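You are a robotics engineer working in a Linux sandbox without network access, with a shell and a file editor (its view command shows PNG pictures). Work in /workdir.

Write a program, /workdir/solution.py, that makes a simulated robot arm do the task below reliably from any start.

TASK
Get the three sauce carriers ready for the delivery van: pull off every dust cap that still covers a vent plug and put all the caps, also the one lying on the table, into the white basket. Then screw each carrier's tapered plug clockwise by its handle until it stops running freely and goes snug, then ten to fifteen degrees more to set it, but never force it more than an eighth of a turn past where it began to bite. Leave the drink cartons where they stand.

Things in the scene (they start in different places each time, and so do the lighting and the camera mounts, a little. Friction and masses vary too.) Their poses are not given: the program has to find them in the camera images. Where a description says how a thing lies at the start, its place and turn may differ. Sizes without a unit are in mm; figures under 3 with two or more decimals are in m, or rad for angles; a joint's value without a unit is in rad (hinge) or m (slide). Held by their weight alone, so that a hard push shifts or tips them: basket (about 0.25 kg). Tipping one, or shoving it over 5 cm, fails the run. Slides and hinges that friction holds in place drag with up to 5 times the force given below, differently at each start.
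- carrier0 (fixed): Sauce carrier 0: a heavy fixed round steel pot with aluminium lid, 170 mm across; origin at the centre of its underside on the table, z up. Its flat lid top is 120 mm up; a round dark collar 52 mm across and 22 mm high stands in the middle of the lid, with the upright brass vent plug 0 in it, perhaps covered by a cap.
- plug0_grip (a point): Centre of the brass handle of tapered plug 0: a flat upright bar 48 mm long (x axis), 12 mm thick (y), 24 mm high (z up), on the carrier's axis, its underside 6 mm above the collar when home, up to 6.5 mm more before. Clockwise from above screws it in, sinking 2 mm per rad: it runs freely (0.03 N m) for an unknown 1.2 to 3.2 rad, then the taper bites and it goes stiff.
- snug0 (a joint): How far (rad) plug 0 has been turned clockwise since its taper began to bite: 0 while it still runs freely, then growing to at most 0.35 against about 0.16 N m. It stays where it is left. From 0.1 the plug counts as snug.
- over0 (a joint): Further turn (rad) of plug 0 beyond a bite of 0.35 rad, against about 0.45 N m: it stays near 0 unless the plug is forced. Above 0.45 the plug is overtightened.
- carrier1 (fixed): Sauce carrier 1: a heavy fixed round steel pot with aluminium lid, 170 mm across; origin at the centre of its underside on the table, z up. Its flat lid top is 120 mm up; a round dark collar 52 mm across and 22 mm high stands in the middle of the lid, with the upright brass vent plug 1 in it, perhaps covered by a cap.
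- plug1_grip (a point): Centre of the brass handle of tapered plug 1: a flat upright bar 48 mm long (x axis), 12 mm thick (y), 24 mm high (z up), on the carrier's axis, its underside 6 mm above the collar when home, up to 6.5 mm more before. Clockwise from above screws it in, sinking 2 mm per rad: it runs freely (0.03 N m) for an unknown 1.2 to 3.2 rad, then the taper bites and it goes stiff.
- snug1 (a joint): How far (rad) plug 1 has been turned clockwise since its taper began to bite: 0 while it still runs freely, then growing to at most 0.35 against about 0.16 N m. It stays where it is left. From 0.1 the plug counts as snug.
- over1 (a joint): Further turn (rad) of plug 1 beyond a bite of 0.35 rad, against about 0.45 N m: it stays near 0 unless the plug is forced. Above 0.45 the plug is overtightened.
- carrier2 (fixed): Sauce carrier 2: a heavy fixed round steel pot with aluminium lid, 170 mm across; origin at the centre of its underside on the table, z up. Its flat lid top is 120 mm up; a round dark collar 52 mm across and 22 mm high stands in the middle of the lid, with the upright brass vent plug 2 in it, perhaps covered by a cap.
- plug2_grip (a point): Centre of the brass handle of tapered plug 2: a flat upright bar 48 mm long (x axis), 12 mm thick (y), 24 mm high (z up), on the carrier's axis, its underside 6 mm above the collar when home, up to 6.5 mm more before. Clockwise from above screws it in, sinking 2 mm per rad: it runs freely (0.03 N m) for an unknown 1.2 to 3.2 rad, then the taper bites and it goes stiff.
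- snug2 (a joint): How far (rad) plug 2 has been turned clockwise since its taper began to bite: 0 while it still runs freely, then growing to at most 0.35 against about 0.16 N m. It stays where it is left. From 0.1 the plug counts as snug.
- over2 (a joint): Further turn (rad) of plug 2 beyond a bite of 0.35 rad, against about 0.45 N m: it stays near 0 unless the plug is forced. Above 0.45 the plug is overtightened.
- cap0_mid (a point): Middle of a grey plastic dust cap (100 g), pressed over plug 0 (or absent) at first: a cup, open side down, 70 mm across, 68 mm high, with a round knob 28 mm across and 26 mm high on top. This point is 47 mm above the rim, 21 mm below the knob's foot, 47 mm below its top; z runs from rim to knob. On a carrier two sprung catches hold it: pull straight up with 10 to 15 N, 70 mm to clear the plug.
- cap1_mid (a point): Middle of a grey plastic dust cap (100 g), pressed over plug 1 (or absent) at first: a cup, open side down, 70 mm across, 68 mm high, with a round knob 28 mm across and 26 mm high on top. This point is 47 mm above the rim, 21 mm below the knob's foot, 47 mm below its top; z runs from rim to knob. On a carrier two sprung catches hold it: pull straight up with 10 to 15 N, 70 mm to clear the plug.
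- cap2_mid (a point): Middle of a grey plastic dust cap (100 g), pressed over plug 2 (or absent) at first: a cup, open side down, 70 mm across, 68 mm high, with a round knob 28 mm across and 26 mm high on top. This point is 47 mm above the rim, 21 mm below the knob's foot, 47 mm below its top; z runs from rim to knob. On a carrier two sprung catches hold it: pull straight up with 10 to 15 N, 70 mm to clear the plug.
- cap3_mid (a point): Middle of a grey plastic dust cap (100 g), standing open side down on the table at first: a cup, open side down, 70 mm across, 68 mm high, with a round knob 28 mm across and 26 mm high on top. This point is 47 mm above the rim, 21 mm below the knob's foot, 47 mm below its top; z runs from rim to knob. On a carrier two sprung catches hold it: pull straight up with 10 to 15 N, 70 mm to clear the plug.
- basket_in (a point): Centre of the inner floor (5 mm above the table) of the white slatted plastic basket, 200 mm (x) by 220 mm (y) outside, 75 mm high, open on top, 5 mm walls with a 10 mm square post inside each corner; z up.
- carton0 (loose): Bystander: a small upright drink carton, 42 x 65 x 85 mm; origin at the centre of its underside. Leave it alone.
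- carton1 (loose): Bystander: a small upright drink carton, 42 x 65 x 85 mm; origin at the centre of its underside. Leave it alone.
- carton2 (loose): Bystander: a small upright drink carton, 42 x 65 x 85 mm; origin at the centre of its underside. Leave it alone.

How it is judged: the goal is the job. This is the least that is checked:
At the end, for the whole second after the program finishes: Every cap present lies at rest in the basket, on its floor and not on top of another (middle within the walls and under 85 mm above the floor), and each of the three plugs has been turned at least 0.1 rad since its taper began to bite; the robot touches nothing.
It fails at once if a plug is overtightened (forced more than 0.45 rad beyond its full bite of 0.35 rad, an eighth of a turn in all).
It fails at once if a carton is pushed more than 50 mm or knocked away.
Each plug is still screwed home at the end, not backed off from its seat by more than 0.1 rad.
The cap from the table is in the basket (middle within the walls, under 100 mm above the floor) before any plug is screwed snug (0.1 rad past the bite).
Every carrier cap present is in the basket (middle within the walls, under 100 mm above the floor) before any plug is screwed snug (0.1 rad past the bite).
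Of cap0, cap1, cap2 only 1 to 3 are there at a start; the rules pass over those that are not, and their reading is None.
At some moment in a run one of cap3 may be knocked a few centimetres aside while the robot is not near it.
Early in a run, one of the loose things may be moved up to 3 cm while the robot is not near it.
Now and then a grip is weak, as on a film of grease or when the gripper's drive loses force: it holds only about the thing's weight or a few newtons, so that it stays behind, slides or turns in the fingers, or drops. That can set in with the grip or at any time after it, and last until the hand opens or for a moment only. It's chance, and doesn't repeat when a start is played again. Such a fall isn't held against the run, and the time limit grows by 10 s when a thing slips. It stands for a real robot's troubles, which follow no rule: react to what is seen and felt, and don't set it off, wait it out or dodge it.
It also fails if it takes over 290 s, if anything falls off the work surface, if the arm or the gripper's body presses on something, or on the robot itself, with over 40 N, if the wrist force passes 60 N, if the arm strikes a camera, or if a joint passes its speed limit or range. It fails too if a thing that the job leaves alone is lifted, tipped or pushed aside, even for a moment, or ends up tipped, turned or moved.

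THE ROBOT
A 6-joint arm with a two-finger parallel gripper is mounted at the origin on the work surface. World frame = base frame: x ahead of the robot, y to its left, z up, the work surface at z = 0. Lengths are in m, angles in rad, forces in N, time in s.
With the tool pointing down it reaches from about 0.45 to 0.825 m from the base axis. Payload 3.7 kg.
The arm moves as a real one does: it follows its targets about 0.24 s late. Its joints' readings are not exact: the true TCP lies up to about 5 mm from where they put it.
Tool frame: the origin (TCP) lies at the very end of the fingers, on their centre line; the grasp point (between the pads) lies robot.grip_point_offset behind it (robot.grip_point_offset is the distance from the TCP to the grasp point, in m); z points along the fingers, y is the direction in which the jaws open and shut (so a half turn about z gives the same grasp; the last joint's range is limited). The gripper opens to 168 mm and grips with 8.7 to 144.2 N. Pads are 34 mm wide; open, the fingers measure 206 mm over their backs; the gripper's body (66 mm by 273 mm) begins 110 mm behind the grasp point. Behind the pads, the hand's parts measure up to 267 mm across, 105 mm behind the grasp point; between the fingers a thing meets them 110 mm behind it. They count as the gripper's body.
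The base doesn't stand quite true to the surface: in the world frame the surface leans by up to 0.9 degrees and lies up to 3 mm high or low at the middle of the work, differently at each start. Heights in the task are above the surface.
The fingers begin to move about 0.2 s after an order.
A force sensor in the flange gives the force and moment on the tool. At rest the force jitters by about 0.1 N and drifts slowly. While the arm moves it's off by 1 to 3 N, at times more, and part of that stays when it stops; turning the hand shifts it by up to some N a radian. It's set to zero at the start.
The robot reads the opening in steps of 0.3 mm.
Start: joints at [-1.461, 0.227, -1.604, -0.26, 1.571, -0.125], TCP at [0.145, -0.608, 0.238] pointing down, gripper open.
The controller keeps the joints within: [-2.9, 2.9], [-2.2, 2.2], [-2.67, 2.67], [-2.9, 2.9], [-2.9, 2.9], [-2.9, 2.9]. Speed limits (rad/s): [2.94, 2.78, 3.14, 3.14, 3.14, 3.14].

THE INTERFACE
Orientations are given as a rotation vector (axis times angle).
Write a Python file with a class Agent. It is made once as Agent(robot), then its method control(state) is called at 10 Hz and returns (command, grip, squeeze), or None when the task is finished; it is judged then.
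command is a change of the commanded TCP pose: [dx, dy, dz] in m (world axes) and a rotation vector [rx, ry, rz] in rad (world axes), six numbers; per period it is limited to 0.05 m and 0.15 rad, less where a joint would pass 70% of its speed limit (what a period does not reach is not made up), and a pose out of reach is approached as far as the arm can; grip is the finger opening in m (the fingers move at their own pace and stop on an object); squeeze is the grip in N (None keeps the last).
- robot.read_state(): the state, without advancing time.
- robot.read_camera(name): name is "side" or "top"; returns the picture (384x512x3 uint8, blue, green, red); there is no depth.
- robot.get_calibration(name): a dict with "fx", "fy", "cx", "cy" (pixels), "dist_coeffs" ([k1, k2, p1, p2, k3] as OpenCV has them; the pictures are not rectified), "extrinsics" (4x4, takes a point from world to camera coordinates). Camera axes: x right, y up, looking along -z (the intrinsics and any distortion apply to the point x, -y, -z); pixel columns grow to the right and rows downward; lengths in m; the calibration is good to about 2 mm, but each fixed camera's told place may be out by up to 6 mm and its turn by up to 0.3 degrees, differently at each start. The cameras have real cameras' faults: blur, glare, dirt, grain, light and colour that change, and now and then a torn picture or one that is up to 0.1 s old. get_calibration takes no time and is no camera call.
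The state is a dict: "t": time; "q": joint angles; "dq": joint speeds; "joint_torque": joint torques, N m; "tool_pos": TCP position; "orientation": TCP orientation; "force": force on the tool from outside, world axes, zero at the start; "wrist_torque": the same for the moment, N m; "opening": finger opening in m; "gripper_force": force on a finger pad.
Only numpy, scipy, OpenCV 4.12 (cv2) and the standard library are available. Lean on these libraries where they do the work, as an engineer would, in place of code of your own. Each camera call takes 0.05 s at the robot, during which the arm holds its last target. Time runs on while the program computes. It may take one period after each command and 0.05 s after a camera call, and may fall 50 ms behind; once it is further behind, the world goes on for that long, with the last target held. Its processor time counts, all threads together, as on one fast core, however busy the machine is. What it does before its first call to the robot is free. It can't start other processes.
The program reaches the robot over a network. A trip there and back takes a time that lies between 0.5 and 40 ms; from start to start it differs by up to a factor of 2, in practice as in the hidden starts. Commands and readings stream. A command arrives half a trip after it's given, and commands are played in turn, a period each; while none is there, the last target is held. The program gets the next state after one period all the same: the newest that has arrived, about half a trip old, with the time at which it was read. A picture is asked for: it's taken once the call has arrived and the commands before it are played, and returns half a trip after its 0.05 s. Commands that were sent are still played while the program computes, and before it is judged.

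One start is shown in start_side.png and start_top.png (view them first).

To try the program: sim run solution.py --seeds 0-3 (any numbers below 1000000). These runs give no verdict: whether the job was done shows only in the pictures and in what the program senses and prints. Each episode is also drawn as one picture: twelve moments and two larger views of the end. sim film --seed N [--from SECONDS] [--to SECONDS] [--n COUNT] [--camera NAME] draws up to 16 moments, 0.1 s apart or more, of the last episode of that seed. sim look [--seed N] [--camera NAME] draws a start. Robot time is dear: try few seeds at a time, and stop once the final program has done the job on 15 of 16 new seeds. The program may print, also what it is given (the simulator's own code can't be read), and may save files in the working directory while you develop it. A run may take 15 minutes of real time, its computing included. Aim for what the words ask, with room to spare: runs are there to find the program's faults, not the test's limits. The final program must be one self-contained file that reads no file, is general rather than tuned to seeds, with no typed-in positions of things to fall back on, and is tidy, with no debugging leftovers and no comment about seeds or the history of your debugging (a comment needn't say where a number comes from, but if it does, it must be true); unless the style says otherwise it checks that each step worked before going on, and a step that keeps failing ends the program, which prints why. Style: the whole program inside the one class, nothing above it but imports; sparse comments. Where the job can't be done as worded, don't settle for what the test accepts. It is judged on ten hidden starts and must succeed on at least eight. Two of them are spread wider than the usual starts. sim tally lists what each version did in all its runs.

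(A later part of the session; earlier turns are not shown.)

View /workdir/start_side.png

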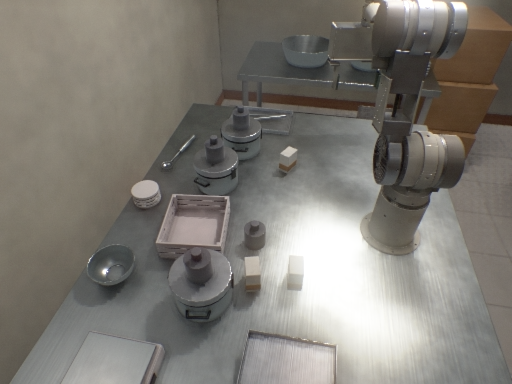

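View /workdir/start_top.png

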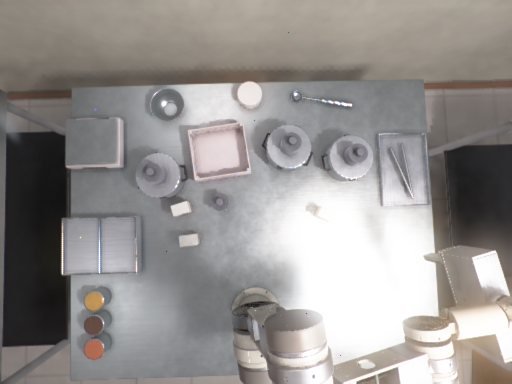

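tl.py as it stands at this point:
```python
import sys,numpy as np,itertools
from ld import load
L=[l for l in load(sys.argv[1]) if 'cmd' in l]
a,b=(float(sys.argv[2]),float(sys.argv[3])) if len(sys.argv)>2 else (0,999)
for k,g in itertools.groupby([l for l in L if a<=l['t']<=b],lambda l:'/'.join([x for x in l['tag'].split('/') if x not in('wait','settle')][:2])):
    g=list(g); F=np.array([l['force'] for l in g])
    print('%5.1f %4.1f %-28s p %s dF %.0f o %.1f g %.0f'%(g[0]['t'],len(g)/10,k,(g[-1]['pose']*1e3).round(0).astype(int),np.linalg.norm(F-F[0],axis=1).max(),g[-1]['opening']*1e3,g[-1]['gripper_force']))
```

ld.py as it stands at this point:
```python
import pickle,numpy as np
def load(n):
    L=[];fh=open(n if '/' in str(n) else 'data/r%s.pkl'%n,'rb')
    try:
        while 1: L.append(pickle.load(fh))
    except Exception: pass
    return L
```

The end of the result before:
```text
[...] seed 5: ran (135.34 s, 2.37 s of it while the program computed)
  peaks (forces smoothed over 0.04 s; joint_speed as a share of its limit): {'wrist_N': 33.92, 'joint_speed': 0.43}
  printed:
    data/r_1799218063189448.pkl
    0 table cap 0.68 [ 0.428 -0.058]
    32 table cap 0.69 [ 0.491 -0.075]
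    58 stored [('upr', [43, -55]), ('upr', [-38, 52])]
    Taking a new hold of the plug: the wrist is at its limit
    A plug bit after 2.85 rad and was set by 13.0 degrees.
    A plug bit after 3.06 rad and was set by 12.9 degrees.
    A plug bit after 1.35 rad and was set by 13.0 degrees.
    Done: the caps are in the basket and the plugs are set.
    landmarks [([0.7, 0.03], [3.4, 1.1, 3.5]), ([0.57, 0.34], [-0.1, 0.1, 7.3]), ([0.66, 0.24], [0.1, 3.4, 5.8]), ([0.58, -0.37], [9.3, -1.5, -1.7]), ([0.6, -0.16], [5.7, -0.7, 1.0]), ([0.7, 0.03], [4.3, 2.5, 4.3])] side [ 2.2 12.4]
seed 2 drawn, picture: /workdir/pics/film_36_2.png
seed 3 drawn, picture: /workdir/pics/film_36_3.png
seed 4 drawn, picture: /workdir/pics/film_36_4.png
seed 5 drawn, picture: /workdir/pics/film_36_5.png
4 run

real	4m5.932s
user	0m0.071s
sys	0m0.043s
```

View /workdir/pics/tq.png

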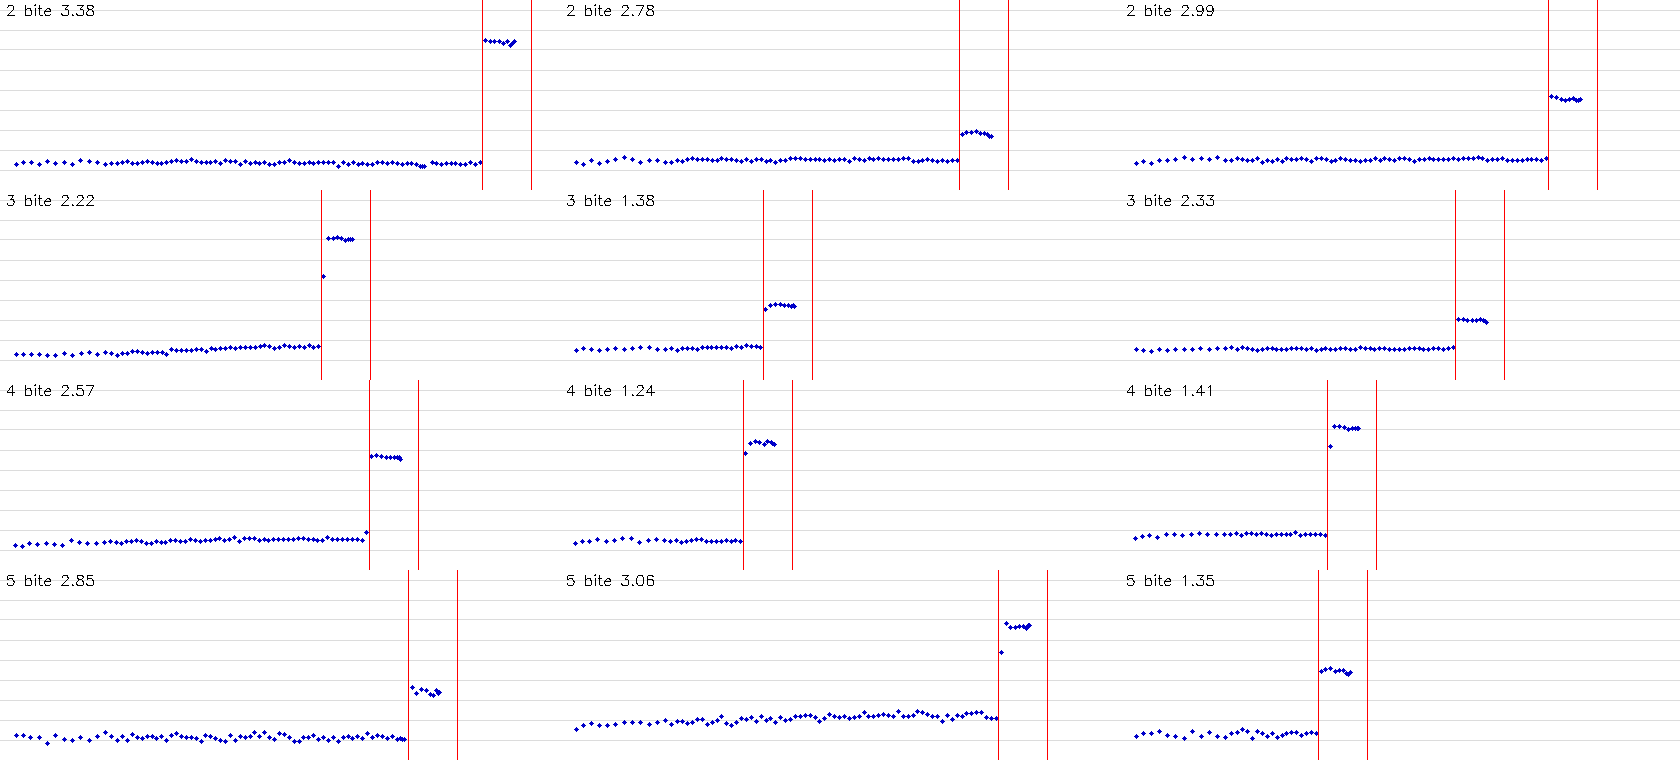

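```bash
cd /workdir; for s in 3 4 5; do echo seed $s; python3 tl.py $s | awk '{for(i=1;i<=NF;i++) if($i=="dF" && $(i+1)>21) print}'; done
cat > pk.py <<'E'
import sys,numpy as np,subprocess
from ld import load
L=[l for l in load(sys.argv[1]) if 'cmd' in l]
F=np.array([l['force'] for l in L]); t=L[np.linalg.norm(F,axis=1).argmax()]['t']
subprocess.run(['python3','pl.py',sys.argv[1],str(t-.8),str(t+.8)])
E
python3 pk.py 3; echo; python3 pk.py 4; echo; python3 pk.py 5
```

```text
seed 3
 10.7  1.9 pull_cap/pinch               p [ 569  384  201 1260] dF 30 o 27.7 g 10
 98.6  1.8 centre_on_plug/pinch         p [ 581 -344  131  458] dF 28 o 53.2 g 10
100.4  0.4 centre_on_plug/release       p [ 581 -344  131  459] dF 27 o 57.5 g 0
102.7  8.8 turn_plug/turn_plug          p [ 584 -343  158 -419] dF 22 o 11.9 g 45
118.8  1.9 centre_on_plug/pinch         p [550 -93 131 263] dF 29 o 51.4 g 10
123.0  6.4 turn_plug/turn_plug          p [552 -91 160 227] dF 22 o 11.9 g 45
seed 4
 67.6  1.4 centre_on_plug/pinch         p [  568  -416   138 -1897] dF 24 o 52.0 g 10
 91.6  1.3 centre_on_plug/pinch         p [  662   101   134 -1243] dF 27 o 52.6 g 10
 92.9  0.5 centre_on_plug/release       p [  662   101   134 -1243] dF 27 o 69.3 g 0
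108.8  1.9 centre_on_plug/pinch         p [ 592  357  134 -328] dF 30 o 51.4 g 10
seed 5
 70.3  2.4 centre_on_plug/pinch         p [  595  -373   129 -1963] dF 22 o 56.2 g 10
104.2 10.7 turn_plug/turn_plug          p [ 604 -157  155 -997] dF 32 o 11.9 g 45
114.9  0.6 release                      p [ 604 -157  154 -999] dF 25 o 48.3 g 0
121.7  1.9 centre_on_plug/pinch         p [ 709   36  132 -590] dF 29 o 51.4 g 10
 99.7 tre_on_plug/pinch/wait p 580.4 -342.1 131.2 0.458| e 0.0 -0.5 0.7| F 11.9 -15.3 -18.6| Mz 0.150| o 57.2 g 9.9
 99.8 tre_on_plug/pinch/wait p 580.4 -342.1 131.2 0.458| e -0.8 1.2 0.7| F 11.8 -15.3 -18.7| Mz 0.143| o 56.8 g 9.9
 99.9 tre_on_plug/pinch/wait p 580.4 -342.2 131.2 0.458| e -0.8 1.2 0.7| F 11.6 -15.4 -18.9| Mz 0.145| o 56.8 g 9.9
100.0 tre_on_plug/pinch/wait p 580.5 -342.4 131.2 0.459| e -0.7 0.9 0.8| F 11.5 -15.0 -19.6| Mz 0.136| o 56.2 g 9.9
100.1 tre_on_plug/pinch/wait p 580.9 -343.2 131.2 0.458| e -0.3 0.2 0.7| F 11.8 -15.4 -19.4| Mz 0.142| o 54.7 g 10.0
100.2 tre_on_plug/pinch/wait p 581.2 -343.7 131.2 0.458| e -0.0 -0.3 0.7| F 11.9 -15.4 -18.9| Mz 0.148| o 53.5 g 10.0
100.3 tre_on_plug/pinch/wait p 581.3 -343.8 131.2 0.458| e 0.1 -0.5 0.7| F 11.7 -15.1 -18.7| Mz 0.128| o 53.2 g 9.9
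100.4 centre_on_plug/release p 581.3 -343.9 131.2 0.458| e 0.1 -0.5 0.7| F 11.7 -14.8 -18.6| Mz 0.136| o 53.2 g 9.9
100.5 centre_on_plug/release p 581.4 -344.5 131.3 0.459| e 0.2 -1.1 0.9| F 29.0 -29.0 -32.5| Mz 0.371| o 51.4 g 19.9
100.6 centre_on_plug/release p 581.5 -344.6 131.3 0.459| e 0.3 -1.2 0.8| F 23.9 -23.4 -27.6| Mz 0.329| o 51.4 g 19.9
100.7 centre_on_plug/release p 581.3 -343.9 131.1 0.459| e 0.1 -0.6 0.7| F -1.5 0.3 -0.4| Mz 0.001| o 57.5 g 0.0
100.8 centre_on_plug/move    p 581.4 -343.9 131.3 0.459| e 0.2 -0.5 0.2| F -1.8 -0.2 -1.0| Mz 0.009| o 71.4 g 0.0
100.9 centre_on_plug/move    p 581.4 -343.9 131.3 0.459| e 0.2 -0.5 -1.1| F -2.0 -0.3 -0.9| Mz 0.004| o 75.4 g 0.0
101.0 centre_on_plug/move    p 581.3 -343.8 131.3 0.465| e 0.1 -0.4 -3.0| F -2.0 -0.9 -1.0| Mz -0.009| o 76.0 g 0.0
101.1 centre_on_plug/move    p 581.1 -343.6 131.5 0.493| e -0.1 -0.2 -5.5| F -1.9 -0.4 -0.4| Mz -0.009| o 76.0 g 0.0
101.2 centre_on_plug/move    p 580.7 -343.3 132.0 0.546| e -0.5 0.0 -7.5| F -1.4 -0.4 -1.0| Mz -0.007| o 76.0 g 0.0

 92.3 tre_on_plug/pinch/wait p 660.5 100.2 134.0 -1.243| e -1.5 -0.9 1.1| F 21.0 3.1 -16.2| Mz -0.138| o 56.2 g 10.0
 92.4 tre_on_plug/pinch/wait p 660.5 100.2 134.0 -1.243| e -1.5 -0.9 1.1| F 20.8 3.3 -16.3| Mz -0.138| o 56.2 g 10.0
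 92.5 tre_on_plug/pinch/wait p 660.7 100.3 134.0 -1.243| e -1.3 -0.9 1.2| F 20.4 3.7 -19.4| Mz -0.122| o 55.9 g 10.0
 92.6 tre_on_plug/pinch/wait p 661.4 100.5 134.0 -1.243| e -0.6 -0.6 1.2| F 20.0 4.1 -18.0| Mz -0.103| o 54.1 g 10.0
 92.7 tre_on_plug/pinch/wait p 662.0 100.7 134.0 -1.243| e 0.0 -0.4 1.1| F 20.1 4.2 -17.3| Mz -0.113| o 52.9 g 10.0
 92.8 tre_on_plug/pinch/wait p 662.3 100.8 134.0 -1.243| e 0.2 -0.3 1.1| F 19.6 4.2 -17.7| Mz -0.113| o 52.6 g 10.0
 92.9 centre_on_plug/release p 662.3 100.8 134.0 -1.243| e 0.3 -0.3 1.1| F 20.0 4.2 -17.8| Mz -0.112| o 52.3 g 10.0
 93.0 centre_on_plug/release p 662.6 101.0 134.1 -1.243| e 0.6 -0.2 1.2| F 30.9 5.4 -25.3| Mz -0.189| o 51.1 g 20.0
 93.1 centre_on_plug/release p 662.7 101.0 134.0 -1.243| e 0.6 -0.2 1.2| F 27.3 5.0 -22.7| Mz -0.191| o 51.1 g 20.0
 93.2 centre_on_plug/release p 662.3 100.7 133.9 -1.243| e 0.3 -0.4 1.0| F -0.1 -0.0 -0.9| Mz 0.000| o 55.6 g 0.0
 93.3 centre_on_plug/release p 662.2 100.6 133.9 -1.243| e 0.2 -0.6 1.0| F 0.2 0.2 -0.1| Mz -0.009| o 69.3 g 0.0
 93.4 centre_on_plug/move    p 662.2 100.5 133.9 -1.243| e 0.2 -0.6 0.4| F 0.2 -0.1 -0.0| Mz 0.004| o 75.1 g 0.0
 93.5 centre_on_plug/move    p 662.2 100.5 133.9 -1.243| e 0.2 -0.6 -0.9| F 0.1 -0.0 -0.2| Mz -0.007| o 76.0 g 0.0
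 93.6 centre_on_plug/move    p 662.1 100.6 133.9 -1.239| e 0.1 -0.5 -2.8| F -0.2 -0.0 0.1| Mz -0.005| o 76.0 g 0.0
 93.7 centre_on_plug/move    p 661.8 100.7 134.0 -1.215| e -0.2 -0.5 -5.3| F 0.2 0.0 0.2| Mz -0.011| o 76.0 g 0.0
 93.8 centre_on_plug/move    p 661.7 100.7 134.8 -1.167| e -0.3 -0.5 -7.1| F 1.1 0.6 -0.4| Mz -0.012| o 76.0 g 0.0

111.2 turn_plug/turn_plug    p 604.6 -156.4 156.4 0.085| e 0.7 -0.1 1.0| F 19.0 -10.3 -25.1| Mz 0.217| o 11.9 g 44.9
111.3 turn_plug/turn_plug    p 604.6 -156.4 156.3 0.050| e 0.7 -0.1 1.0| F 19.7 -10.7 -25.0| Mz 0.217| o 11.9 g 44.9
111.4 turn_plug/turn_plug    p 604.6 -156.4 156.3 0.015| e 0.7 -0.2 1.0| F 19.7 -10.2 -25.2| Mz 0.210| o 11.9 g 44.9
111.5 turn_plug/turn_plug    p 604.6 -156.5 156.2 -0.020| e 0.7 -0.2 1.0| F 18.8 -10.0 -24.4| Mz 0.204| o 11.9 g 45.0
111.6 turn_plug/turn_plug    p 604.6 -156.5 156.1 -0.055| e 0.7 -0.2 1.0| F 18.2 -10.6 -24.0| Mz 0.224| o 11.9 g 45.0
111.7 turn_plug/turn_plug    p 604.6 -156.5 156.1 -0.090| e 0.7 -0.2 1.0| F 18.9 -10.0 -24.2| Mz 0.193| o 11.9 g 45.0
111.8 turn_plug/turn_plug    p 604.6 -156.5 156.0 -0.125| e 0.7 -0.3 1.0| F 19.4 -9.9 -25.1| Mz 0.191| o 11.9 g 45.0
111.9 turn_plug/turn_plug    p 604.6 -156.5 155.9 -0.160| e 0.7 -0.3 1.0| F 19.8 -10.5 -25.2| Mz 0.190| o 11.9 g 45.0
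112.0 turn_plug/turn_plug    p 604.6 -156.6 155.9 -0.195| e 0.7 -0.3 1.0| F 19.6 -11.0 -24.9| Mz 0.209| o 11.9 g 45.0
112.1 turn_plug/turn_plug    p 604.6 -156.6 155.8 -0.230| e 0.7 -0.3 1.0| F 17.7 -11.1 -24.5| Mz 0.200| o 11.9 g 45.0
112.2 turn_plug/turn_plug    p 604.5 -156.6 155.7 -0.265| e 0.6 -0.4 1.0| F 18.9 -10.7 -24.4| Mz 0.188| o 11.9 g 45.0
112.3 turn_plug/turn_plug    p 604.5 -156.6 155.6 -0.300| e 0.6 -0.4 1.0| F 19.0 -10.8 -24.5| Mz 0.176| o 11.9 g 45.0
112.4 turn_plug/turn_plug    p 604.5 -156.6 155.6 -0.335| e 0.6 -0.4 1.0| F 19.0 -10.1 -24.9| Mz 0.170| o 11.9 g 45.0
112.5 turn_plug/turn_plug    p 604.5 -156.7 155.5 -0.370| e 0.6 -0.4 1.0| F 19.7 -10.0 -25.0| Mz 0.144| o 11.9 g 45.0
112.6 turn_plug/turn_plug    p 604.5 -156.7 155.4 -0.405| e 0.6 -0.4 1.0| F 19.3 -10.6 -23.9| Mz 0.169| o 11.9 g 45.0
112.7 turn_plug/turn_plug    p 604.5 -156.7 155.4 -0.440| e 0.6 -0.4 1.0| F 19.7 -9.8 -24.1| Mz 0.147| o 11.9 g 45.0
```

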